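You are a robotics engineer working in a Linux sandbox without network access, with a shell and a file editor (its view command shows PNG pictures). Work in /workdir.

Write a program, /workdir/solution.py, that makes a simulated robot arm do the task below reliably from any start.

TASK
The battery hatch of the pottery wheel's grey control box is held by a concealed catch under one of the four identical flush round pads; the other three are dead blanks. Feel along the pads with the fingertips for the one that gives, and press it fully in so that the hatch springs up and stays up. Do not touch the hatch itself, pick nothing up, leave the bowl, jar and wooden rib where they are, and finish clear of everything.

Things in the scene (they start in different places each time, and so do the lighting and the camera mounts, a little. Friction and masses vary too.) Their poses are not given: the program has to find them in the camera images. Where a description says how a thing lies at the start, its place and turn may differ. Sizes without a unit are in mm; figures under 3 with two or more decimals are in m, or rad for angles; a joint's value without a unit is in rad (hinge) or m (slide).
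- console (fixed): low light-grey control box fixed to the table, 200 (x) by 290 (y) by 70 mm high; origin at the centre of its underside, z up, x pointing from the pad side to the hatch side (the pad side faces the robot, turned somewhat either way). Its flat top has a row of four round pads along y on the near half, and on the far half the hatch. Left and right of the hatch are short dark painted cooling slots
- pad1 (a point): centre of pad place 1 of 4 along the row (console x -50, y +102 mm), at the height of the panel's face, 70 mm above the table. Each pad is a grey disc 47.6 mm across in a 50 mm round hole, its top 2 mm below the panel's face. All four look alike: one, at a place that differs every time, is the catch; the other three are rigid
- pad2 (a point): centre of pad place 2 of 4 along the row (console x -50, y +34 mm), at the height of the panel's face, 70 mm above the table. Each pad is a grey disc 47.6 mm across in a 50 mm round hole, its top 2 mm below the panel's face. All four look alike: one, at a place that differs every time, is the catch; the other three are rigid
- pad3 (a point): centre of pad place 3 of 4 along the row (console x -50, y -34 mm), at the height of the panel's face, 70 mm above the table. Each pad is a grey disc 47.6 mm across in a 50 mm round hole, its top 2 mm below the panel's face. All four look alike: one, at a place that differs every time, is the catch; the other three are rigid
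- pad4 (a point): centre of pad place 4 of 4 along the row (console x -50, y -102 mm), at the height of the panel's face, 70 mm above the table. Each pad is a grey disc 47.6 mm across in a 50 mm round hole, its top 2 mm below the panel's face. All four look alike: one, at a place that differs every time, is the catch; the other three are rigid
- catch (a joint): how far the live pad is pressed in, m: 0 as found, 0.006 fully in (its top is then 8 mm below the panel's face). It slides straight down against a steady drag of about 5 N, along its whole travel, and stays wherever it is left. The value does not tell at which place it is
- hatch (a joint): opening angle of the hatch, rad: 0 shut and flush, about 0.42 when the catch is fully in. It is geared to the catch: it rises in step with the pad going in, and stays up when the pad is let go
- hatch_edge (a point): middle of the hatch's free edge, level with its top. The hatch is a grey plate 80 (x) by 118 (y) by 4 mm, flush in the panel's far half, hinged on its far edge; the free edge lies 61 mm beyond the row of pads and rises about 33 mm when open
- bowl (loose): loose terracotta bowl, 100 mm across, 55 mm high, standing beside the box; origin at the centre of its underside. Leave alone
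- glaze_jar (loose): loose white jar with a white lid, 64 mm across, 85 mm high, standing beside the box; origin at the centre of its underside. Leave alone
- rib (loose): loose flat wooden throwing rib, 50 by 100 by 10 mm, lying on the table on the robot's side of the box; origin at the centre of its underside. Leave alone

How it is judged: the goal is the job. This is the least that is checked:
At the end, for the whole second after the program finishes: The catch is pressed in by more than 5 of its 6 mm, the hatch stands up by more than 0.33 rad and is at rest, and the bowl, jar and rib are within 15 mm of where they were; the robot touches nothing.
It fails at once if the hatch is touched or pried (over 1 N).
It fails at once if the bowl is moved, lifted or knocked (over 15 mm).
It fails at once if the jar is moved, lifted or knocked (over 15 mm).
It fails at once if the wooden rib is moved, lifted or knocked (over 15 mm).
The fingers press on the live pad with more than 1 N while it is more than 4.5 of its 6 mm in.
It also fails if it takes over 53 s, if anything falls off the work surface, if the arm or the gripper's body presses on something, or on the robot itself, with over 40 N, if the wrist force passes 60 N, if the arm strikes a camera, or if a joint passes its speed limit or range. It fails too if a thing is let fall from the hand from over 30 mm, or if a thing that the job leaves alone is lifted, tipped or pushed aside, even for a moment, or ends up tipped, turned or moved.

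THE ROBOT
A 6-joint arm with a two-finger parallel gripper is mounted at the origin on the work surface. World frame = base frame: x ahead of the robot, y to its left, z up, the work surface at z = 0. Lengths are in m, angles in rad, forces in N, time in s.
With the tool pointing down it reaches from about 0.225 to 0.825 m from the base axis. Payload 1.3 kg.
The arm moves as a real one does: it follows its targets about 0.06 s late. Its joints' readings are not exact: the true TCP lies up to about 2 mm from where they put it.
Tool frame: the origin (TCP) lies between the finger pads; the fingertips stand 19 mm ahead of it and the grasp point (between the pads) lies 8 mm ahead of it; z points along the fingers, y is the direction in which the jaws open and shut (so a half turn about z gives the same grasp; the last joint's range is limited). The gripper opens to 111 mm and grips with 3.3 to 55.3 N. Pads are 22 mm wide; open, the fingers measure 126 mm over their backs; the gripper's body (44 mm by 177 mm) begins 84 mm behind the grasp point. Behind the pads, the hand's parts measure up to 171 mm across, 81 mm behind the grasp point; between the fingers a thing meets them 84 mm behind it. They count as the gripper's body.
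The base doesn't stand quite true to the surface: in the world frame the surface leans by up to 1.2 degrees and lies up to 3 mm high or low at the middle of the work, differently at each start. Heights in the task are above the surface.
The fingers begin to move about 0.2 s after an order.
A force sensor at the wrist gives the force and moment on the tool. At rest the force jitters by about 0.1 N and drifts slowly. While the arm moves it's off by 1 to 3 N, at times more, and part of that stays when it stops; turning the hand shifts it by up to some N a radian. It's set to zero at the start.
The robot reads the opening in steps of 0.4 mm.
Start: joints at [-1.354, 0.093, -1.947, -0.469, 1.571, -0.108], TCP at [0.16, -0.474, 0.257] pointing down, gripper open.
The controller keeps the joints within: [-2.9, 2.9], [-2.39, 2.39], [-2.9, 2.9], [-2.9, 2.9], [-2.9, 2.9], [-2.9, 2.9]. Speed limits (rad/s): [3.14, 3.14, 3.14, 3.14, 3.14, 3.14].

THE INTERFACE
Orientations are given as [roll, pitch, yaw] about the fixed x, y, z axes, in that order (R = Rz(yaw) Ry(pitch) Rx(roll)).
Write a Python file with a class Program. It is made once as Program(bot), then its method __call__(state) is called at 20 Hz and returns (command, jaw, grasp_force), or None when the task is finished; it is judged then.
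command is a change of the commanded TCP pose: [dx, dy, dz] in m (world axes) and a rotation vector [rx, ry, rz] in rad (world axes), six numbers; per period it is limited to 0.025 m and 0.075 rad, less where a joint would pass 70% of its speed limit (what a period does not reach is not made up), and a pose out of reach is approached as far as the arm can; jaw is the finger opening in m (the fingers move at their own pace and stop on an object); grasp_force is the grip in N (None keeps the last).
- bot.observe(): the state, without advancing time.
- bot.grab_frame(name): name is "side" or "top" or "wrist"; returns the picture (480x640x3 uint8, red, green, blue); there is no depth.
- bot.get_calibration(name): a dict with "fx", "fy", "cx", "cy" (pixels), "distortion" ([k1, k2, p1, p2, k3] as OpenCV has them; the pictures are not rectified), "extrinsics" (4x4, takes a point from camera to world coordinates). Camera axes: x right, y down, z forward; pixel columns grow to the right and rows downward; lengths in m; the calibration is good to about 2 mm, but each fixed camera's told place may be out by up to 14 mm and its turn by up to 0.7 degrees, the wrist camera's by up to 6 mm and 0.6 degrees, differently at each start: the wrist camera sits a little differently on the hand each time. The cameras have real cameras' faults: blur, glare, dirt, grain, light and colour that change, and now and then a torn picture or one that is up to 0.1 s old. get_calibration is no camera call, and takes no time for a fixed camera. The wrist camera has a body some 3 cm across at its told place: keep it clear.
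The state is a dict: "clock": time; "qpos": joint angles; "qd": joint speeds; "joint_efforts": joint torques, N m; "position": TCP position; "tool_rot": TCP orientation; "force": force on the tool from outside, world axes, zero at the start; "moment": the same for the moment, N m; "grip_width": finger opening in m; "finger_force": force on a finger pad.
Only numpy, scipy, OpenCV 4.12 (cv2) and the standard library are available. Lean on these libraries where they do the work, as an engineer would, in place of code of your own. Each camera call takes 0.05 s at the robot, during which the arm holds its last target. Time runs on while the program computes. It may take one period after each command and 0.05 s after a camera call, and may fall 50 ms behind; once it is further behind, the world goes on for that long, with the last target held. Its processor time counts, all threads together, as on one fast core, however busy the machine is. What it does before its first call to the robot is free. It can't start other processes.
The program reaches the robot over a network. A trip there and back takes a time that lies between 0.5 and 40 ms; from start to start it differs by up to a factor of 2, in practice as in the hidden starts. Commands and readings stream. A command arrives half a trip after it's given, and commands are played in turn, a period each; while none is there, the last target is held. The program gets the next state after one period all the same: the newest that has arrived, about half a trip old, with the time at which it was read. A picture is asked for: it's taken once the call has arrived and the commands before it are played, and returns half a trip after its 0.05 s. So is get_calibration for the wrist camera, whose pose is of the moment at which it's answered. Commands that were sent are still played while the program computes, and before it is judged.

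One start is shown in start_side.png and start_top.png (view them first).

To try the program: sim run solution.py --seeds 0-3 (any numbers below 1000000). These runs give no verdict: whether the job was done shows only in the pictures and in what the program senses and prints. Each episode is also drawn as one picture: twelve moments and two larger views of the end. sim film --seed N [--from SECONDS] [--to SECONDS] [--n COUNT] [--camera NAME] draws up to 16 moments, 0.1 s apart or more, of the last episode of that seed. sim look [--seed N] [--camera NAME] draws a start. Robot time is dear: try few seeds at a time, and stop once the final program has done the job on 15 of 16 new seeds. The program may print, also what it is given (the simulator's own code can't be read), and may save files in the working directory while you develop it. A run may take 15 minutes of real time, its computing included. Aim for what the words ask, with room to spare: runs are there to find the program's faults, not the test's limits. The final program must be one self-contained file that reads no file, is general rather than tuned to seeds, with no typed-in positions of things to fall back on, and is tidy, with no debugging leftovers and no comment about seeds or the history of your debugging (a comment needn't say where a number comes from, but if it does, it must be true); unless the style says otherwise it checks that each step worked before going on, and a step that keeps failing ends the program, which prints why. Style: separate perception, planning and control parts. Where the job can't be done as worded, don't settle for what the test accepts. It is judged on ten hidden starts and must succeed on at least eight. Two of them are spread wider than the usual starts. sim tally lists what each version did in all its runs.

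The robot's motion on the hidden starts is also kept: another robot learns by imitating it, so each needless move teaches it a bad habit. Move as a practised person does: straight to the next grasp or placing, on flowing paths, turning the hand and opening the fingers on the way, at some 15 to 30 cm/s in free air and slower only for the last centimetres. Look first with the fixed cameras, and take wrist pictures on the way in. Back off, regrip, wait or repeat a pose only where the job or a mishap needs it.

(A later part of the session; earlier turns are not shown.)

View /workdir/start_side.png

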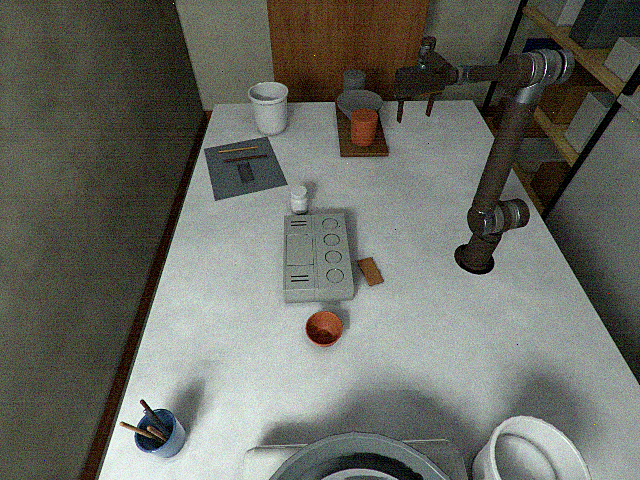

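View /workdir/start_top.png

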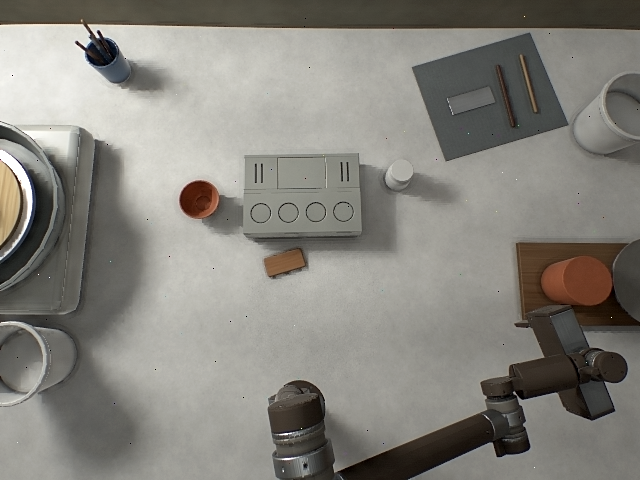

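```bash
cd /workdir; sed '/^if __name__/,$d' perc.py > ex.py; cat >> ex.py <<'E'
import pickle
from scipy.spatial.transform import Rotation as R
class Program:
    def __init__(s,bot): s.bot=bot; s.g=s.run(); s.log=[]; s.pics=[]
    def __call__(s,st):
        s.st=st
        c=next(s.g,None); s.log.append((st,s.p.copy()))
        if c is None: pickle.dump((s.log,s.pics),open('data/ex.pkl','wb'))
        return c
    def pic(s,n='wrist'): s.pics.append((n,s.bot.grab_frame(n),s.bot.get_calibration(n),s.bot.observe()))
    def go(s,p,T,rot=np.zeros(3)):
        n=int(T*20);u=np.linspace(0,1,n+1);d=np.diff(10*u**3-15*u**4+6*u**5);D=p-s.p
        for k in d:
            s.p=s.p+k*D; yield np.r_[k*D,k*rot],0.,20.
    def run(s):
        s.p=np.array(s.st['position'])
        b=np.mean([find_row(PlanView(s.bot.grab_frame(n),s.bot.get_calibration(n),(0.55,0,0.07),(0.35,0.5),0.002))[0] for n in('top','side')],0)
        print(b);yaw=b[1];pads=b[2:]+np.outer(PAD_OFFSETS,[-np.sin(yaw),np.cos(yaw)])
        s.pic()
        rot=(R.from_euler('xyz',[np.pi,0,yaw])*R.from_euler('xyz',s.st['tool_rot']).inv()).as_rotvec()
        yield from s.go(np.r_[pads[0],0.21],3,rot); s.pic()
        yield from s.go(np.r_[pads[0],0.15],.7); s.pic()
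        for p in pads:
            yield from s.go(np.r_[p,0.11],.8); yield from s.go(s.p,.4); s.pic()
            f0=s.st['force'][2]
            while s.st['force'][2]-f0<14 and s.p[2]>0.055:
                yield from s.go(s.p-[0,0,0.0005],.05)
            yield from s.go(s.p,.4); s.pic()
            yield from s.go(np.r_[p,0.11],.6)
        yield from s.go(np.r_[p,0.17],.6); s.pic();s.pic('side');s.pic('top')
E
sim run ex.py --seeds 3; cat > pl.py <<'E'
import pickle,numpy as np,cv2
np.set_printoptions(precision=2,suppress=True,linewidth=200)
log,pics=pickle.load(open('data/ex.pkl','rb'))
for i,(s,p) in enumerate(log):
    if i%4==0 and i<110 or 110<=i and (s['position'][2]<0.094 or i%8==0):print(f"{s['clock']:.2f}",(p*1000).round(1),((s['position']-p)*1000).round(1),round(s['position'][2]*1000,2),s['force'],np.round(s['tool_rot'],3).tolist(),round(s['grip_width'],4))
I=[p[1][...,::-1] for p in pics]
I+=[I[0]*0]*(-len(I)%4)
cv2.imwrite('m.png',np.vstack([np.hstack(I[i:i+4]) for i in range(0,len(I),4)]))
E
python3 pl.py
```

View /workdir/m.png

```text
seed 3: ran (32.13 s)
  peaks (forces smoothed over 0.04 s; joint_speed as a share of its limit): {'wrist_N': 21.48, 'joint_speed': 0.23}
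  printed:
    [ 0.08716961  0.20943951  0.544      -0.134     ]
seed 3 drawn, picture: /workdir/pics/film_7_3.png
1 run
0.00 [ 162.  -469.1  247.4] [-0. -0.  0.] 247.41 [0. 0. 0.] [-3.133, 0.027, -1.242] 0.1112
0.44 [ 164.  -467.9  247.2] [-2.  -1.3  0.4] 247.57 [ 0.15  0.09 -0.39] [-3.133, 0.026, -1.242] 0.1112
0.64 [ 172.7 -462.8  246.4] [-9.8 -7.   4.4] 250.86 [-0.04  0.25 -0.02] [-3.141, 0.016, -1.231] 0.0899
0.84 [ 190.8 -452.3  244.7] [-15.7 -13.3  11.4] 256.14 [-0.53  1.63 -1.57] [3.14, -0.0, -1.189] 0.0583
1.04 [ 219.1 -435.7  242.1] [-21.8 -16.4  12.1] 254.2 [-0.64  0.93 -2.29] [-3.142, -0.002, -1.11] 0.0266
1.24 [ 256.8 -413.7  238.6] [-27.6 -19.6  12.7] 251.29 [0.02 0.66 0.69] [-3.141, -0.005, -0.995] 0.0015
1.44 [ 301.7 -387.5  234.4] [-32.1 -21.9  15.3] 249.69 [ 1.28  0.31 -0.04] [3.141, -0.012, -0.849] 0.0004
1.64 [ 351.  -358.8  229.9] [-35.3 -21.6  16. ] 245.85 [-1.3   0.01 -0.2 ] [3.141, -0.016, -0.68] 0.0004
1.84 [ 401.1 -329.5  225.2] [-36.1 -19.5  13.7] 238.89 [ 0.2  -2.96 -0.52] [-3.136, -0.017, -0.5] 0.0004
2.04 [ 448.6 -301.8  220.8] [-34.5 -18.4  13.6] 234.38 [-2.44 -0.42 -0.18] [-3.138, -0.02, -0.322] 0.0004
2.24 [ 490.3 -277.5  217. ] [-30.7 -16.1  13.3] 230.22 [0.39 0.2  0.07] [-3.14, -0.023, -0.157] 0.0004
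2.44 [ 523.5 -258.1  213.9] [-24.7 -13.1  13.2] 227.09 [-0.66 -0.78  0.14] [3.14, -0.028, -0.017] 0.0004
2.64 [ 546.7 -244.6  211.7] [-17.1 -10.6  12.6] 224.36 [ 1.44  1.52 -2.81] [3.137, -0.03, 0.09] 0.0004
2.84 [ 559.9 -236.9  210.5] [-10.1  -8.3  11. ] 221.54 [ 0.28  0.24 -0.54] [3.135, -0.028, 0.16] 0.0004
3.04 [ 564.7 -234.   210. ] [-4.9 -6.  10.2] 220.28 [-0.72 -0.3  -1.27] [3.134, -0.027, 0.195] 0.0004
3.24 [ 565.2 -233.8  209.8] [-2.6 -4.9 10.2] 220.05 [-0.43 -0.16 -1.03] [3.133, -0.027, 0.205] 0.0004
3.54 [ 565.2 -233.8  195.2] [-1.8 -5.3 23.7] 218.89 [-1.44  0.75 -1.02] [3.132, -0.027, 0.205] 0.0004
3.74 [ 565.2 -233.8  164.8] [-0.4 -6.1 32.7] 197.53 [-0.39  0.4   0.03] [3.13, -0.03, 0.205] 0.0004
3.94 [ 565.2 -233.8  150.2] [-1.  -5.8 18.1] 168.33 [-0.56  0.85 -0.91] [3.132, -0.028, 0.205] 0.0004
4.24 [ 565.2 -233.8  148. ] [-1.7 -5.4 12.7] 160.76 [-0.52  0.16 -0.99] [3.132, -0.028, 0.205] 0.0004
4.44 [ 565.2 -233.8  134.6] [-1.9 -5.2 21. ] 155.67 [-1.23  0.11 -0.22] [3.131, -0.029, 0.205] 0.0004
4.64 [ 565.2 -233.8  117.2] [-2.3 -4.5 20.8] 137.97 [-1.22  1.2  -0.8 ] [3.133, -0.027, 0.206] 0.0004
4.84 [ 565.2 -233.8  110.1] [-2.6 -4.3 12.5] 122.62 [-0.88  0.89 -2.01] [3.134, -0.025, 0.206] 0.0004
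5.04 [ 565.2 -233.8  110. ] [-2.2 -4.6 10.1] 120.14 [-0.63  0.2  -1.12] [3.133, -0.027, 0.206] 0.0004
5.24 [ 565.2 -233.8  110. ] [-2.2 -4.6 10.1] 120.12 [-0.5   0.04 -0.95] [3.133, -0.027, 0.206] 0.0004
5.54 [ 565.2 -233.8  108.5] [-2.2 -4.6 11.6] 120.11 [-0.42  0.19 -1.37] [3.133, -0.027, 0.206] 0.0004
5.74 [ 565.2 -233.8  106.5] [-2.4 -4.4 11.4] 117.89 [-0.56  0.53 -0.84] [3.133, -0.027, 0.206] 0.0004
5.94 [ 565.2 -233.8  104.5] [-2.3 -4.5 11.4] 115.87 [-0.42  0.44 -1.11] [3.133, -0.027, 0.206] 0.0004
6.14 [ 565.2 -233.8  102.5] [-2.3 -4.5 11.4] 113.86 [-0.62  0.14 -1.01] [3.133, -0.027, 0.206] 0.0004
6.54 [ 565.2 -233.8   98.5] [-2.3 -4.5 11.4] 109.86 [-0.76  0.33 -0.87] [3.133, -0.027, 0.206] 0.0004
6.94 [ 565.2 -233.8   94.5] [-2.3 -4.5 11.4] 105.86 [-0.83  0.41 -0.94] [3.133, -0.027, 0.206] 0.0004
7.34 [ 565.2 -233.8   90.5] [-2.3 -4.5 11.4] 101.86 [-0.78 -0.16 -0.85] [3.133, -0.027, 0.206] 0.0004
7.74 [ 565.2 -233.8   86.5] [-2.3 -4.5 11.4] 97.86 [-0.66 -0.1  -0.91] [3.133, -0.027, 0.206] 0.0004
8.14 [ 565.2 -233.8   82.5] [-2.3 -4.5 11.4] 93.86 [-0.81  0.   -0.87] [3.133, -0.027, 0.206] 0.0004
8.19 [ 565.2 -233.8   82. ] [-2.3 -4.5 11.4] 93.36 [-0.77 -0.24 -1.16] [3.133, -0.027, 0.206] 0.0004
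8.24 [ 565.2 -233.8   81.5] [-2.3 -4.5 11.4] 92.86 [-0.79  0.06 -1.17] [3.133, -0.027, 0.206] 0.0004
8.29 [ 565.2 -233.8   81. ] [-2.3 -4.5 11.4] 92.36 [-0.81  0.23 -0.8 ] [3.133, -0.027, 0.206] 0.0004
8.34 [ 565.2 -233.8   80.5] [-2.3 -4.5 11.4] 91.86 [-0.67 -0.25 -0.94] [3.133, -0.027, 0.206] 0.0004
8.39 [ 565.2 -233.8   80. ] [-2.3 -4.5 11.4] 91.36 [-0.81 -0.28 -0.72] [3.133, -0.027, 0.206] 0.0004
8.44 [ 565.2 -233.8   79.5] [-2.4 -4.7 11.4] 90.86 [-0.53  0.01 -0.94] [3.133, -0.027, 0.205] 0.0004
8.49 [ 565.2 -233.8   79. ] [-2.5 -4.9 11.4] 90.36 [-0.69 -0.1  -1.22] [3.133, -0.027, 0.205] 0.0004
8.54 [ 565.2 -233.8   78.5] [-2.5 -5.  11.4] 89.86 [-0.61  0.03 -1.27] [3.133, -0.027, 0.205] 0.0004
8.59 [ 565.2 -233.8   78. ] [-2.5 -5.  11.4] 89.36 [-0.51  0.22 -1.14] [3.133, -0.027, 0.205] 0.0004
8.64 [ 565.2 -233.8   77.5] [-2.5 -5.  11.4] 88.86 [-0.79  0.41 -1.21] [3.133, -0.027, 0.205] 0.0004
8.69 [ 565.2 -233.8   77. ] [-2.5 -5.  11.4] 88.36 [-0.59  0.41 -1.09] [3.133, -0.027, 0.205] 0.0004
8.74 [ 565.2 -233.8   76.5] [-2.5 -5.  11.4] 87.86 [-0.72  0.48 -1.26] [3.133, -0.027, 0.205] 0.0004
8.79 [ 565.2 -233.8   76. ] [-2.5 -5.  11.4] 87.36 [-0.76  0.38 -1.13] [3.133, -0.027, 0.205] 0.0004
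8.84 [ 565.2 -233.8   75.5] [-2.5 -5.  11.4] 86.86 [-0.93  0.47 -1.21] [3.133, -0.027, 0.205] 0.0004
8.89 [ 565.2 -233.8   75. ] [-2.5 -5.  11.4] 86.36 [-0.54  0.24 -1.25] [3.133, -0.027, 0.205] 0.0004
8.94 [ 565.2 -233.8   74.5] [-2.5 -5.  11.4] 85.86 [-0.48  0.23 -1.17] [3.133, -0.027, 0.205] 0.0004
8.99 [ 565.2 -233.8   74. ] [-2.5 -5.  11.4] 85.36 [-0.26  0.19 -1.07] [3.133, -0.027, 0.205] 0.0004
9.04 [ 565.2 -233.8   73.5] [-2.5 -5.  11.4] 84.86 [-0.51  0.71 -1.16] [3.133, -0.027, 0.205] 0.0004
9.09 [ 565.2 -233.8   73. ] [-2.5 -5.  11.4] 84.36 [-0.48  0.46 -1.06] [3.133, -0.027, 0.205] 0.0004
9.14 [ 565.2 -233.8   72.5] [-2.4 -5.  11.7] 84.2 [-1.22  0.51 -0.6 ] [3.133, -0.027, 0.205] 0.0004
9.19 [ 565.2 -233.8   72. ] [-2.3 -5.1 12.1] 84.15 [-2.74  1.2   1.6 ] [3.132, -0.028, 0.205] 0.0004
9.24 [ 565.2 -233.8   71.5] [-2.3 -5.1 12.6] 84.09 [-5.43  2.56  5.6 ] [3.132, -0.028, 0.208] 0.0004
9.29 [ 565.2 -233.8   71. ] [-2.3 -5.1 13.1] 84.06 [-6.94  3.19  7.64] [3.131, -0.028, 0.209] 0.0004
9.34 [ 565.2 -233.8   70.5] [-2.3 -5.1 13.5] 84.03 [-8.49  3.99  9.6 ] [3.13, -0.029, 0.21] 0.0004
9.39 [ 565.2 -233.8   70. ] [-2.3 -5.1 14. ] 84.01 [-9.84  4.65 11.28] [3.13, -0.029, 0.211] 0.0004
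9.44 [ 565.2 -233.8   70. ] [-2.2 -5.1 14. ] 83.99 [-11.19   5.43  13.2 ] [3.129, -0.029, 0.212] 0.0004
9.49 [ 565.2 -233.8   70. ] [-2.2 -5.1 14. ] 83.97 [-12.46   6.06  15.04] [3.129, -0.03, 0.212] 0.0004
9.54 [ 565.2 -233.8   70. ] [-2.2 -5.1 14. ] 83.97 [-12.61   6.22  15.18] [3.129, -0.03, 0.212] 0.0004
9.59 [ 565.2 -233.8   70. ] [-2.2 -5.1 14. ] 83.97 [-12.67   6.2   15.32] [3.129, -0.03, 0.212] 0.0004
9.64 [ 565.2 -233.8   70. ] [-2.2 -5.1 14. ] 83.97 [-12.63   6.3   15.21] [3.129, -0.03, 0.212] 0.0004
9.69 [ 565.2 -233.8   70. ] [-2.2 -5.1 14. ] 83.97 [-12.58   6.28  15.23] [3.129, -0.03, 0.212] 0.0004
9.74 [ 565.2 -233.8   70. ] [-2.2 -5.1 14. ] 83.97 [-12.57   6.21  15.19] [3.129, -0.03, 0.212] 0.0004
9.79 [ 565.2 -233.8   70. ] [-2.2 -5.1 14. ] 83.97 [-12.59   6.3   15.28] [3.129, -0.03, 0.212] 0.0004
9.84 [ 565.2 -233.8   70.2] [-2.2 -5.1 13.8] 83.97 [-12.55   6.22  15.24] [3.129, -0.03, 0.212] 0.0004
9.99 [ 565.2 -233.8   71.4] [-2.2 -5.1 12.5] 83.97 [-12.59   6.23  15.14] [3.129, -0.03, 0.212] 0.0004
10.04 [ 565.2 -233.8   74.1] [-2.2 -5.1  9.8] 83.97 [-12.55   6.3   15.22] [3.129, -0.03, 0.212] 0.0004
10.09 [ 565.2 -233.8   78.4] [-2.2 -5.1  5.6] 83.97 [-12.56   6.28  15.32] [3.129, -0.03, 0.212] 0.0004
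10.14 [ 565.2 -233.8   83.9] [-2.3 -5.1  0.1] 83.99 [-9.91  4.94 12.91] [3.129, -0.029, 0.212] 0.0004
10.19 [ 565.2 -233.8   90. ] [-2.4 -5.  -5.8] 84.16 [ 1.63 -0.72  1.78] [3.132, -0.029, 0.21] 0.0004
10.24 [ 565.2 -233.8   96.1] [ -5.2  -4.  -12. ] 84.13 [-0.11 -1.08 -1.39] [3.139, -0.019, 0.208] 0.0004
10.29 [ 565.2 -233.8  101.6] [ -7.7  -3.  -15.6] 86.0 [-1.25 -0.92 -2.09] [-3.14, -0.009, 0.208] 0.0004
10.34 [ 565.2 -233.8  105.9] [ -7.2  -2.9 -13.5] 92.36 [-1.22 -0.16 -1.86] [-3.14, -0.011, 0.208] 0.0004
10.64 [ 564.5 -230.5  110. ] [-2.9 -7.6  7.2] 117.19 [-0.77  0.17 -1.27] [3.136, -0.023, 0.206] 0.0004
11.04 [ 553.6 -179.2  110. ] [  1.5 -24.9  10.8] 120.83 [-1.28  0.34 -0.63] [3.131, -0.026, 0.203] 0.0004
11.44 [ 551.1 -167.3  110. ] [-1.9 -3.5 10.3] 120.32 [-1.    0.19 -1.27] [3.132, -0.027, 0.208] 0.0004
11.94 [ 551.1 -167.3  108.5] [-1.9 -3.9 11.9] 120.41 [-0.36  0.57 -1.25] [3.134, -0.029, 0.206] 0.0004
12.34 [ 551.1 -167.3  104.5] [-1.9 -5.  14.6] 119.08 [-0.69 -0.12 -0.98] [3.13, -0.032, 0.205] 0.0004
12.74 [ 551.1 -167.3  100.5] [-2.4 -4.8 11.6] 112.11 [-0.59  0.25 -1.25] [3.133, -0.027, 0.205] 0.0004
13.14 [ 551.1 -167.3   96.5] [-2.4 -4.8 11.4] 107.86 [-0.67  0.27 -1.15] [3.133, -0.027, 0.205] 0.0004
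13.54 [ 551.1 -167.3   92.5] [-2.4 -4.8 11.4] 103.86 [-0.93  0.17 -1.6 ] [3.133, -0.027, 0.205] 0.0004
13.94 [ 551.1 -167.3   88.5] [-2.4 -4.8 11.4] 99.86 [-0.83  0.33 -0.95] [3.133, -0.027, 0.205] 0.0004
14.34 [ 551.1 -167.3   84.5] [-2.4 -4.8 11.4] 95.86 [-0.46  0.26 -1.29] [3.133, -0.027, 0.205] 0.0004
14.54 [ 551.1 -167.3   82.5] [-2.4 -4.8 11.4] 93.86 [-0.81  0.29 -1.05] [3.133, -0.027, 0.205] 0.0004
14.59 [ 551.1 -167.3   82. ] [-2.4 -4.8 11.4] 93.36 [-0.84  0.1  -1.  ] [3.133, -0.027, 0.205] 0.0004
14.64 [ 551.1 -167.3   81.5] [-2.4 -4.8 11.4] 92.86 [-1.02  0.06 -1.18] [3.133, -0.027, 0.205] 0.0004
14.69 [ 551.1 -167.3   81. ] [-2.4 -4.8 11.4] 92.36 [-1.02  0.3  -1.3 ] [3.133, -0.027, 0.205] 0.0004
14.74 [ 551.1 -167.3   80.5] [-2.4 -4.8 11.4] 91.86 [-1.2   0.74 -0.98] [3.133, -0.027, 0.205] 0.0004
14.79 [ 551.1 -167.3   80. ] [-2.4 -4.8 11.4] 91.36 [-0.99  0.27 -1.15] [3.133, -0.027, 0.205] 0.0004
14.84 [ 551.1 -167.3   79.5] [-2.4 -4.8 11.4] 90.86 [-1.1  -0.2  -1.13] [3.133, -0.027, 0.205] 0.0004
14.89 [ 551.1 -167.3   79. ] [-2.4 -4.8 11.4] 90.36 [-0.91  0.1  -0.92] [3.133, -0.027, 0.205] 0.0004
14.94 [ 551.1 -167.3   78.5] [-2.4 -4.8 11.4] 89.86 [-1.01  0.19 -1.07] [3.133, -0.027, 0.205] 0.0004
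14.99 [ 551.1 -167.3   78. ] [-2.4 -4.8 11.4] 89.36 [-0.89  0.18 -1.23] [3.133, -0.027, 0.205] 0.0004
15.04 [ 551.1 -167.3   77.5] [-2.4 -4.8 11.4] 88.86 [-1.15 -0.15 -1.18] [3.133, -0.027, 0.205] 0.0004
15.09 [ 551.1 -167.3   77. ] [-2.4 -4.8 11.4] 88.36 [-0.99 -0.15 -1.1 ] [3.133, -0.027, 0.205] 0.0004
15.14 [ 551.1 -167.3   76.5] [-2.4 -4.8 11.4] 87.86 [-0.68  0.24 -0.81] [3.133, -0.027, 0.205] 0.0004
15.19 [ 551.1 -167.3   76. ] [-2.4 -4.8 11.4] 87.36 [-0.46  0.13 -0.86] [3.133, -0.027, 0.205] 0.0004
15.24 [ 551.1 -167.3   75.5] [-2.4 -4.8 11.4] 86.86 [-1.07 -0.02 -0.82] [3.133, -0.027, 0.205] 0.0004
15.29 [ 551.1 -167.3   75. ] [-2.4 -4.8 11.4] 86.36 [-0.97 -0.09 -0.81] [3.133, -0.027, 0.205] 0.0004
15.34 [ 551.1 -167.3   74.5] [-2.4 -4.8 11.4] 85.86 [-0.71  0.29 -1.  ] [3.133, -0.027, 0.205] 0.0004
15.39 [ 551.1 -167.3   74. ] [-2.4 -4.8 11.4] 85.36 [-0.34  0.43 -0.99] [3.133, -0.027, 0.205] 0.0004
15.44 [ 551.1 -167.3   73.5] [-2.4 -4.8 11.4] 84.86 [-0.75 -0.21 -0.98] [3.133, -0.027, 0.205] 0.0004
15.49 [ 551.1 -167.3   73. ] [-2.4 -4.8 11.4] 84.36 [-0.46  0.06 -0.84] [3.133, -0.027, 0.205] 0.0004
15.54 [ 551.1 -167.3   72.5] [-2.3 -4.9 11.8] 84.3 [-2.25  0.8   2.08] [3.132, -0.027, 0.205] 0.0004
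15.59 [ 551.1 -167.3   72. ] [-2.3 -4.9 12.2] 84.2 [-3.93  1.35  3.34] [3.132, -0.028, 0.207] 0.0004
15.64 [ 551.1 -167.3   71.5] [-2.3 -4.9 12.3] 83.76 [-3.25  1.56  3.86] [3.132, -0.028, 0.208] 0.0004
15.69 [ 551.1 -167.3   71. ] [-2.3 -4.9 12.2] 83.19 [-3.14  1.4   3.53] [3.132, -0.028, 0.208] 0.0004
15.74 [ 551.1 -167.3   70.5] [-2.3 -4.9 12.1] 82.64 [-3.13  1.46  3.67] [3.132, -0.028, 0.208] 0.0004
15.79 [ 551.1 -167.3   70. ] [-2.3 -4.9 12. ] 82.04 [-3.06  1.51  3.59] [3.132, -0.028, 0.207] 0.0004
15.84 [ 551.1 -167.3   69.5] [-2.3 -4.9 12. ] 81.45 [-3.45  1.33  3.79] [3.132, -0.028, 0.207] 0.0004
15.89 [ 551.1 -167.3   69. ] [-2.2 -4.9 11.9] 80.87 [-3.4   1.28  3.82] [3.132, -0.028, 0.207] 0.0004
15.94 [ 551.1 -167.3   68.5] [-2.2 -4.8 11.8] 80.31 [-3.33  1.26  4.04] [3.132, -0.028, 0.206] 0.0004
15.99 [ 551.1 -167.3   68. ] [-2.2 -4.8 11.8] 79.75 [-3.25  1.08  3.92] [3.132, -0.028, 0.206] 0.0004
16.04 [ 551.1 -167.3   67.5] [-2.2 -4.8 11.7] 79.21 [-3.89  1.09  3.94] [3.132, -0.027, 0.206] 0.0004
16.09 [ 551.1 -167.3   67. ] [-2.2 -4.8 11.7] 78.68 [-3.94  1.32  3.67] [3.132, -0.027, 0.206] 0.0004
16.14 [ 551.1 -167.3   66.5] [-2.2 -4.9 11.7] 78.21 [-5.53  1.9   7.69] [3.132, -0.028, 0.206] 0.0004
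16.19 [ 551.1 -167.3   66. ] [-2.2 -4.8 12.2] 78.2 [-6.49  2.24  8.06] [3.132, -0.028, 0.206] 0.0004
16.24 [ 551.1 -167.3   65.5] [-2.2 -4.9 12.7] 78.16 [-8.13  2.98 10.67] [3.131, -0.028, 0.206] 0.0004
16.29 [ 551.1 -167.3   65.5] [-2.1 -4.9 12.6] 78.14 [-9.93  3.57 12.94] [3.131, -0.029, 0.206] 0.0004
16.34 [ 551.1 -167.3   65.5] [-2.1 -4.9 12.6] 78.11 [-11.31   4.14  14.68] [3.13, -0.029, 0.207] 0.0004
16.39 [ 551.1 -167.3   65.5] [-2.1 -4.9 12.6] 78.11 [-11.61   4.19  15.06] [3.13, -0.03, 0.207] 0.0004
16.44 [ 551.1 -167.3   65.5] [-2.1 -4.9 12.6] 78.11 [-11.51   4.33  14.98] [3.13, -0.03, 0.207] 0.0004
16.49 [ 551.1 -167.3   65.5] [-2.1 -4.9 12.6] 78.1 [-11.56   4.25  14.98] [3.13, -0.03, 0.207] 0.0004
16.54 [ 551.1 -167.3   65.5] [-2.1 -4.9 12.6] 78.11 [-11.57   4.22  15.02] [3.13, -0.03, 0.207] 0.0004
16.59 [ 551.1 -167.3   65.5] [-2.1 -4.9 12.6] 78.11 [-11.57   4.26  15.03] [3.13, -0.03, 0.207] 0.0004
16.64 [ 551.1 -167.3   65.5] [-2.1 -4.9 12.6] 78.11 [-11.59   4.32  15.04] [3.13, -0.03, 0.207] 0.0004
16.69 [ 551.1 -167.3   65.7] [-2.1 -4.9 12.4] 78.1 [-11.53   4.18  14.91] [3.13, -0.03, 0.207] 0.0004
16.84 [ 551.1 -167.3   67.1] [-2.1 -4.9 11. ] 78.1 [-11.48   4.27  14.93] [3.13, -0.03, 0.207] 0.0004
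16.89 [ 551.1 -167.3   70.1] [-2.1 -4.9  8. ] 78.11 [-11.63   4.25  14.9 ] [3.13, -0.03, 0.207] 0.0004
16.94 [ 551.1 -167.3   74.8] [-2.1 -4.9  3.3] 78.11 [-11.61   4.36  14.95] [3.13, -0.03, 0.207] 0.0004
16.99 [ 551.1 -167.3   80.9] [-2.2 -4.8 -2.8] 78.17 [-6.04  2.05  9.9 ] [3.131, -0.029, 0.206] 0.0004
17.04 [ 551.1 -167.3   87.8] [-3.  -4.6 -9.4] 78.3 [ 2.24 -0.3   1.17] [3.135, -0.025, 0.205] 0.0004
17.09 [ 551.1 -167.3   94.6] [ -6.9  -3.5 -15.9] 78.64 [-1.46  1.36 -1.56] [3.141, -0.012, 0.205] 0.0004
17.14 [ 551.1 -167.3  100.7] [ -8.2  -2.9 -17.9] 82.75 [-0.62  1.1  -3.51] [-3.14, -0.007, 0.205] 0.0004
17.19 [ 551.1 -167.3  105.4] [ -7.3  -2.8 -15.3] 90.13 [ 0.38  1.04 -1.33] [-3.14, -0.011, 0.205] 0.0004
17.24 [ 551.1 -167.3  108.4] [ -6.5  -3.3 -11. ] 97.45 [-0.54 -0.71 -1.91] [3.141, -0.013, 0.205] 0.0004
17.64 [ 547.2 -149.   110. ] [  0.  -22.1   9.1] 119.06 [-0.06 -0.22 -1.01] [3.133, -0.024, 0.199] 0.0004
18.04 [ 537.2 -101.8  110. ] [  0.5 -10.1  10.5] 120.53 [-0.99 -0.15 -0.73] [3.136, -0.029, 0.211] 0.0004
18.44 [ 536.9 -100.7  110. ] [-1.9 -3.  10.3] 120.29 [-0.4   0.15 -0.98] [3.134, -0.028, 0.208] 0.0004
18.94 [ 536.9 -100.7  107. ] [-2.  -4.3 13.4] 120.42 [-0.25  0.23 -0.76] [3.132, -0.031, 0.206] 0.0004
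19.34 [ 536.9 -100.7  103. ] [-2.2 -4.8 12.7] 115.67 [-0.73 -0.12 -0.76] [3.132, -0.029, 0.205] 0.0004
19.74 [ 536.9 -100.7   99. ] [-2.4 -4.8 11.4] 110.41 [-0.34  0.16 -0.64] [3.133, -0.027, 0.205] 0.0004
20.14 [ 536.9 -100.7   95. ] [-2.4 -4.8 11.4] 106.36 [-0.75  0.16 -1.17] [3.133, -0.027, 0.205] 0.0004
20.54 [ 536.9 -100.7   91. ] [-2.4 -4.8 11.4] 102.36 [-0.41  0.12 -0.88] [3.133, -0.027, 0.205] 0.0004
20.94 [ 536.9 -100.7   87. ] [-2.4 -4.8 11.4] 98.36 [-0.26  0.35 -0.72] [3.133, -0.027, 0.205] 0.0004
21.34 [ 536.9 -100.7   83. ] [-2.4 -4.8 11.4] 94.36 [-0.69  0.3  -1.13] [3.133, -0.027, 0.205] 0.0004
21.39 [ 536.9 -100.7   82.5] [-2.4 -4.8 11.4] 93.86 [-0.73  0.3  -0.62] [3.133, -0.027, 0.205] 0.0004
21.44 [ 536.9 -100.7   82. ] [-2.4 -4.8 11.4] 93.36 [-0.61  0.39 -0.83] [3.133, -0.027, 0.205] 0.0004
21.49 [ 536.9 -100.7   81.5] [-2.4 -4.8 11.4] 92.86 [-0.28  0.44 -0.7 ] [3.133, -0.027, 0.205] 0.0004
21.54 [ 536.9 -100.7   81. ] [-2.4 -4.8 11.4] 92.36 [-0.89  0.21 -0.95] [3.133, -0.027, 0.205] 0.0004
21.59 [ 536.9 -100.7   80.5] [-2.4 -4.8 11.4] 91.86 [-0.76  0.07 -0.71] [3.133, -0.027, 0.205] 0.0004
21.64 [ 536.9 -100.7   80. ] [-2.4 -4.8 11.4] 91.36 [-0.53  0.14 -0.89] [3.133, -0.027, 0.205] 0.0004
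21.69 [ 536.9 -100.7   79.5] [-2.4 -4.8 11.4] 90.86 [-0.47  0.25 -0.55] [3.133, -0.027, 0.205] 0.0004
21.74 [ 536.9 -100.7   79. ] [-2.4 -4.8 11.4] 90.36 [-0.26  0.13 -0.74] [3.133, -0.027, 0.205] 0.0004
21.79 [ 536.9 -100.7   78.5] [-2.4 -4.8 11.4] 89.86 [-0.37  0.21 -0.73] [3.133, -0.027, 0.205] 0.0004
21.84 [ 536.9 -100.7   78. ] [-2.4 -4.8 11.4] 89.36 [-0.51  0.13 -0.6 ] [3.133, -0.027, 0.205] 0.0004
21.89 [ 536.9 -100.7   77.5] [-2.4 -4.8 11.4] 88.86 [-0.23  0.29 -0.9 ] [3.133, -0.027, 0.205] 0.0004
21.94 [ 536.9 -100.7   77. ] [-2.4 -4.8 11.4] 88.36 [-0.64  0.39 -0.64] [3.133, -0.027, 0.205] 0.0004
21.99 [ 536.9 -100.7   76.5] [-2.4 -4.8 11.4] 87.86 [-0.56  0.45 -1.19] [3.133, -0.027, 0.205] 0.0004
22.04 [ 536.9 -100.7   76. ] [-2.4 -4.8 11.4] 87.36 [-0.32  0.37 -1.17] [3.133, -0.027, 0.205] 0.0004
22.09 [ 536.9 -100.7   75.5] [-2.4 -4.8 11.4] 86.86 [-0.39  0.16 -1.19] [3.133, -0.027, 0.205] 0.0004
22.14 [ 536.9 -100.7   75. ] [-2.4 -4.8 11.4] 86.36 [-0.51 -0.07 -1.22] [3.133, -0.027, 0.205] 0.0004
22.19 [ 536.9 -100.7   74.5] [-2.4 -4.8 11.4] 85.86 [-0.49  0.22 -0.97] [3.133, -0.027, 0.205] 0.0004
22.24 [ 536.9 -100.7   74. ] [-2.4 -4.8 11.4] 85.36 [-0.65  0.23 -0.91] [3.133, -0.027, 0.205] 0.0004
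22.29 [ 536.9 -100.7   73.5] [-2.4 -4.8 11.4] 84.86 [-0.59  0.31 -0.59] [3.133, -0.027, 0.205] 0.0004
22.34 [ 536.9 -100.7   73. ] [-2.4 -4.8 11.5] 84.47 [-2.33  1.15  2.32] [3.133, -0.027, 0.205] 0.0004
22.39 [ 536.9 -100.7   72.5] [-2.4 -4.8 11.9] 84.45 [-3.81  1.31  3.58] [3.132, -0.028, 0.206] 0.0004
22.44 [ 536.9 -100.7   72. ] [-2.3 -4.8 12.4] 84.4 [-5.84  1.79  6.62] [3.132, -0.028, 0.206] 0.0004
22.49 [ 536.9 -100.7   71.5] [-2.3 -4.8 12.9] 84.37 [-8.1   2.48  9.62] [3.131, -0.029, 0.206] 0.0004
22.54 [ 536.9 -100.7   71. ] [-2.3 -4.8 13.3] 84.34 [-9.67  2.92 12.05] [3.131, -0.029, 0.206] 0.0004
22.59 [ 536.9 -100.7   71. ] [-2.3 -4.8 13.3] 84.32 [-11.42   3.32  14.38] [3.13, -0.03, 0.206] 0.0004
22.64 [ 536.9 -100.7   71. ] [-2.3 -4.8 13.3] 84.3 [-13.04   3.87  16.53] [3.13, -0.03, 0.206] 0.0004
22.69 [ 536.9 -100.7   71. ] [-2.3 -4.8 13.3] 84.29 [-13.36   3.9   16.8 ] [3.13, -0.031, 0.206] 0.0004
22.74 [ 536.9 -100.7   71. ] [-2.3 -4.8 13.3] 84.29 [-13.16   3.94  16.73] [3.13, -0.031, 0.206] 0.0004
22.79 [ 536.9 -100.7   71. ] [-2.3 -4.8 13.3] 84.29 [-13.28   3.96  16.73] [3.13, -0.031, 0.206] 0.0004
22.84 [ 536.9 -100.7   71. ] [-2.3 -4.8 13.3] 84.29 [-13.21   3.94  16.59] [3.13, -0.031, 0.206] 0.0004
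22.89 [ 536.9 -100.7   71. ] [-2.3 -4.8 13.3] 84.29 [-13.31   4.01  16.68] [3.13, -0.031, 0.206] 0.0004
22.94 [ 536.9 -100.7   71. ] [-2.3 -4.8 13.3] 84.29 [-13.26   3.97  16.76] [3.13, -0.031, 0.206] 0.0004
22.99 [ 536.9 -100.7   71.2] [-2.3 -4.8 13.1] 84.29 [-13.28   3.96  16.66] [3.13, -0.031, 0.206] 0.0004
23.15 [ 536.9 -100.7   72.4] [-2.3 -4.8 11.9] 84.29 [-13.19   3.96  16.58] [3.13, -0.031, 0.206] 0.0004
23.20 [ 536.9 -100.7   75. ] [-2.3 -4.8  9.3] 84.29 [-13.18   3.97  16.58] [3.13, -0.031, 0.206] 0.0004
23.25 [ 536.9 -100.7   79.2] [-2.3 -4.8  5.1] 84.29 [-13.26   4.    16.63] [3.13, -0.031, 0.206] 0.0004
23.30 [ 536.9 -100.7   84.5] [-2.4 -4.8 -0.2] 84.35 [-7.52  2.54 11.39] [3.13, -0.03, 0.206] 0.0004
23.35 [ 536.9 -100.7   90.5] [-2.9 -4.7 -6. ] 84.49 [ 2.81 -0.82  0.84] [3.134, -0.027, 0.205] 0.0004
23.40 [ 536.9 -100.7   96.5] [ -6.4  -4.4 -11.8] 84.66 [-0.65 -0.33 -1.93] [3.138, -0.014, 0.204] 0.0004
23.45 [ 536.9 -100.7  101.8] [ -8.   -4.2 -13.8] 87.97 [-0.74  1.2  -2.54] [3.139, -0.009, 0.205] 0.0004
23.85 [535.5 -93.9 110. ] [ -2.7 -11.3   6.9] 116.91 [-0.75  0.57 -1.16] [3.136, -0.021, 0.205] 0.0004
24.25 [524.3 -41.1 110. ] [  1.9 -18.9  10.7] 120.74 [ 0.93  1.37 -1.13] [3.132, -0.028, 0.208] 0.0004
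24.65 [522.8 -34.2 110. ] [-2.1 -3.1 10.3] 120.27 [-0.12  0.27 -0.9 ] [3.134, -0.027, 0.208] 0.0004
25.16 [522.8 -34.2 108. ] [-2.2 -4.3 12.3] 120.34 [-0.47  0.47 -1.22] [3.132, -0.029, 0.206] 0.0004
25.56 [522.8 -34.2 104. ] [-2.1 -4.9 13.4] 117.36 [-0.22  0.49 -0.98] [3.131, -0.03, 0.205] 0.0004
25.96 [522.8 -34.2 100. ] [-2.4 -4.8 11.5] 111.47 [-0.42 -0.01 -1.39] [3.133, -0.027, 0.205] 0.0004
26.36 [522.8 -34.2  96. ] [-2.4 -4.8 11.4] 107.36 [-0.31  0.39 -1.22] [3.133, -0.027, 0.205] 0.0004
26.76 [522.8 -34.2  92. ] [-2.4 -4.8 11.4] 103.36 [-0.28  0.25 -1.16] [3.133, -0.027, 0.205] 0.0004
27.16 [522.8 -34.2  88. ] [-2.4 -4.8 11.4] 99.36 [-0.54 -0.01 -0.94] [3.133, -0.027, 0.205] 0.0004
27.56 [522.8 -34.2  84. ] [-2.4 -4.8 11.4] 95.36 [-0.65  0.28 -1.71] [3.133, -0.027, 0.205] 0.0004
27.71 [522.8 -34.2  82.5] [-2.4 -4.8 11.4] 93.86 [-0.5  -0.27 -0.95] [3.133, -0.027, 0.205] 0.0004
27.76 [522.8 -34.2  82. ] [-2.4 -4.8 11.4] 93.36 [-0.65 -0.2  -1.06] [3.133, -0.027, 0.205] 0.0004
27.81 [522.8 -34.2  81.5] [-2.4 -4.8 11.4] 92.86 [-0.49 -0.36 -1.07] [3.133, -0.027, 0.205] 0.0004
27.86 [522.8 -34.2  81. ] [-2.4 -4.8 11.4] 92.36 [-0.59 -0.07 -1.09] [3.133, -0.027, 0.205] 0.0004
27.91 [522.8 -34.2  80.5] [-2.4 -4.8 11.4] 91.86 [-0.3   0.16 -1.31] [3.133, -0.027, 0.205] 0.0004
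27.96 [522.8 -34.2  80. ] [-2.4 -4.8 11.4] 91.36 [-0.48 -0.2  -1.02] [3.133, -0.027, 0.205] 0.0004
28.01 [522.8 -34.2  79.5] [-2.4 -4.8 11.4] 90.86 [-0.51 -0.07 -1.3 ] [3.133, -0.027, 0.205] 0.0004
28.06 [522.8 -34.2  79. ] [-2.4 -4.8 11.4] 90.36 [-0.51  0.05 -0.97] [3.133, -0.027, 0.205] 0.0004
28.11 [522.8 -34.2  78.5] [-2.4 -4.8 11.4] 89.86 [-0.55 -0.12 -1.09] [3.133, -0.027, 0.205] 0.0004
28.16 [522.8 -34.2  78. ] [-2.4 -4.8 11.4] 89.36 [-0.26 -0.01 -1.3 ] [3.133, -0.027, 0.205] 0.0004
28.21 [522.8 -34.2  77.5] [-2.4 -4.8 11.4] 88.86 [-0.55 -0.07 -1.16] [3.133, -0.027, 0.205] 0.0004
28.26 [522.8 -34.2  77. ] [-2.4 -4.8 11.4] 88.36 [-0.59 -0.14 -1.26] [3.133, -0.027, 0.205] 0.0004
28.31 [522.8 -34.2  76.5] [-2.4 -4.8 11.4] 87.86 [-0.54  0.23 -1.05] [3.133, -0.027, 0.205] 0.0004
28.36 [522.8 -34.2  76. ] [-2.4 -4.8 11.4] 87.36 [-0.6   0.15 -0.67] [3.133, -0.027, 0.205] 0.0004
28.41 [522.8 -34.2  75.5] [-2.4 -4.8 11.4] 86.86 [-0.29  0.18 -0.91] [3.133, -0.027, 0.205] 0.0004
28.46 [522.8 -34.2  75. ] [-2.4 -4.8 11.4] 86.36 [-0.36  0.54 -1.15] [3.133, -0.027, 0.205] 0.0004
28.51 [522.8 -34.2  74.5] [-2.4 -4.8 11.4] 85.86 [-0.26  0.76 -0.99] [3.133, -0.027, 0.205] 0.0004
28.56 [522.8 -34.2  74. ] [-2.4 -4.8 11.4] 85.36 [-0.35  0.33 -1.16] [3.133, -0.027, 0.205] 0.0004
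28.61 [522.8 -34.2  73.5] [-2.4 -4.8 11.4] 84.86 [-0.29  0.15 -1.27] [3.133, -0.027, 0.205] 0.0004
28.66 [522.8 -34.2  73. ] [-2.4 -4.8 11.6] 84.65 [-1.89  0.4   0.6 ] [3.133, -0.027, 0.205] 0.0004
28.71 [522.8 -34.2  72.5] [-2.4 -4.8 12.1] 84.58 [-4.55  1.11  4.69] [3.132, -0.028, 0.206] 0.0004
28.76 [522.8 -34.2  72. ] [-2.4 -4.8 12.5] 84.53 [-7.05  1.39  8.44] [3.132, -0.029, 0.206] 0.0004
28.81 [522.8 -34.2  71.5] [-2.3 -4.8 13. ] 84.5 [-9.04  1.67 10.86] [3.131, -0.029, 0.206] 0.0004
28.86 [522.8 -34.2  71.5] [-2.3 -4.8 13. ] 84.47 [-10.94   1.99  13.4 ] [3.131, -0.03, 0.206] 0.0004
28.91 [522.8 -34.2  71.5] [-2.3 -4.8 12.9] 84.45 [-12.65   2.45  15.76] [3.13, -0.031, 0.206] 0.0004
28.96 [522.8 -34.2  71.5] [-2.4 -4.8 12.9] 84.45 [-12.83   2.41  16.09] [3.13, -0.031, 0.206] 0.0004
29.01 [522.8 -34.2  71.5] [-2.4 -4.8 12.9] 84.45 [-12.75   2.4   16.01] [3.13, -0.031, 0.206] 0.0004
29.06 [522.8 -34.2  71.5] [-2.4 -4.8 12.9] 84.45 [-12.81   2.45  15.95] [3.13, -0.031, 0.206] 0.0004
29.11 [522.8 -34.2  71.5] [-2.4 -4.8 12.9] 84.45 [-12.67   2.48  16.1 ] [3.13, -0.031, 0.206] 0.0004
29.16 [522.8 -34.2  71.5] [-2.4 -4.8 12.9] 84.45 [-12.77   2.43  15.96] [3.13, -0.031, 0.206] 0.0004
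29.21 [522.8 -34.2  71.5] [-2.4 -4.8 12.9] 84.45 [-12.91   2.47  16.01] [3.13, -0.031, 0.206] 0.0004
29.26 [522.8 -34.2  71.7] [-2.4 -4.8 12.8] 84.45 [-12.76   2.43  16.1 ] [3.13, -0.031, 0.206] 0.0004
29.42 [522.8 -34.2  72.9] [-2.4 -4.8 11.6] 84.45 [-12.78   2.45  16.11] [3.13, -0.031, 0.206] 0.0004
29.47 [522.8 -34.2  75.5] [-2.4 -4.8  9. ] 84.45 [-12.83   2.38  16.06] [3.13, -0.031, 0.206] 0.0004
29.52 [522.8 -34.2  79.6] [-2.4 -4.8  4.9] 84.45 [-12.75   2.42  16.07] [3.13, -0.031, 0.206] 0.0004
29.57 [522.8 -34.2  84.8] [-2.4 -4.8 -0.3] 84.51 [-6.49  1.73 10.04] [3.131, -0.03, 0.206] 0.0004
29.62 [522.8 -34.2  90.8] [-3.1 -4.8 -6.1] 84.64 [ 1.79  0.55 -0.41] [3.134, -0.026, 0.205] 0.0004
29.67 [522.8 -34.2  96.7] [ -6.8  -4.9 -11.7] 84.99 [-1.1   0.4  -3.02] [3.137, -0.013, 0.204] 0.0004
29.72 [522.8 -34.2 101.9] [ -7.9  -4.8 -13.1] 88.83 [-1.36  0.38 -1.92] [3.137, -0.009, 0.204] 0.0004
30.07 [522.8 -34.2 116.2] [-4.3 -4.4  0.3] 116.51 [-0.31  0.48 -0.75] [3.136, -0.02, 0.205] 0.0004
30.47 [522.8 -34.2 169.7] [-2.5 -4.8 -0.1] 169.57 [ 0.03 -1.22 -0.79] [3.133, -0.027, 0.205] 0.0004
```

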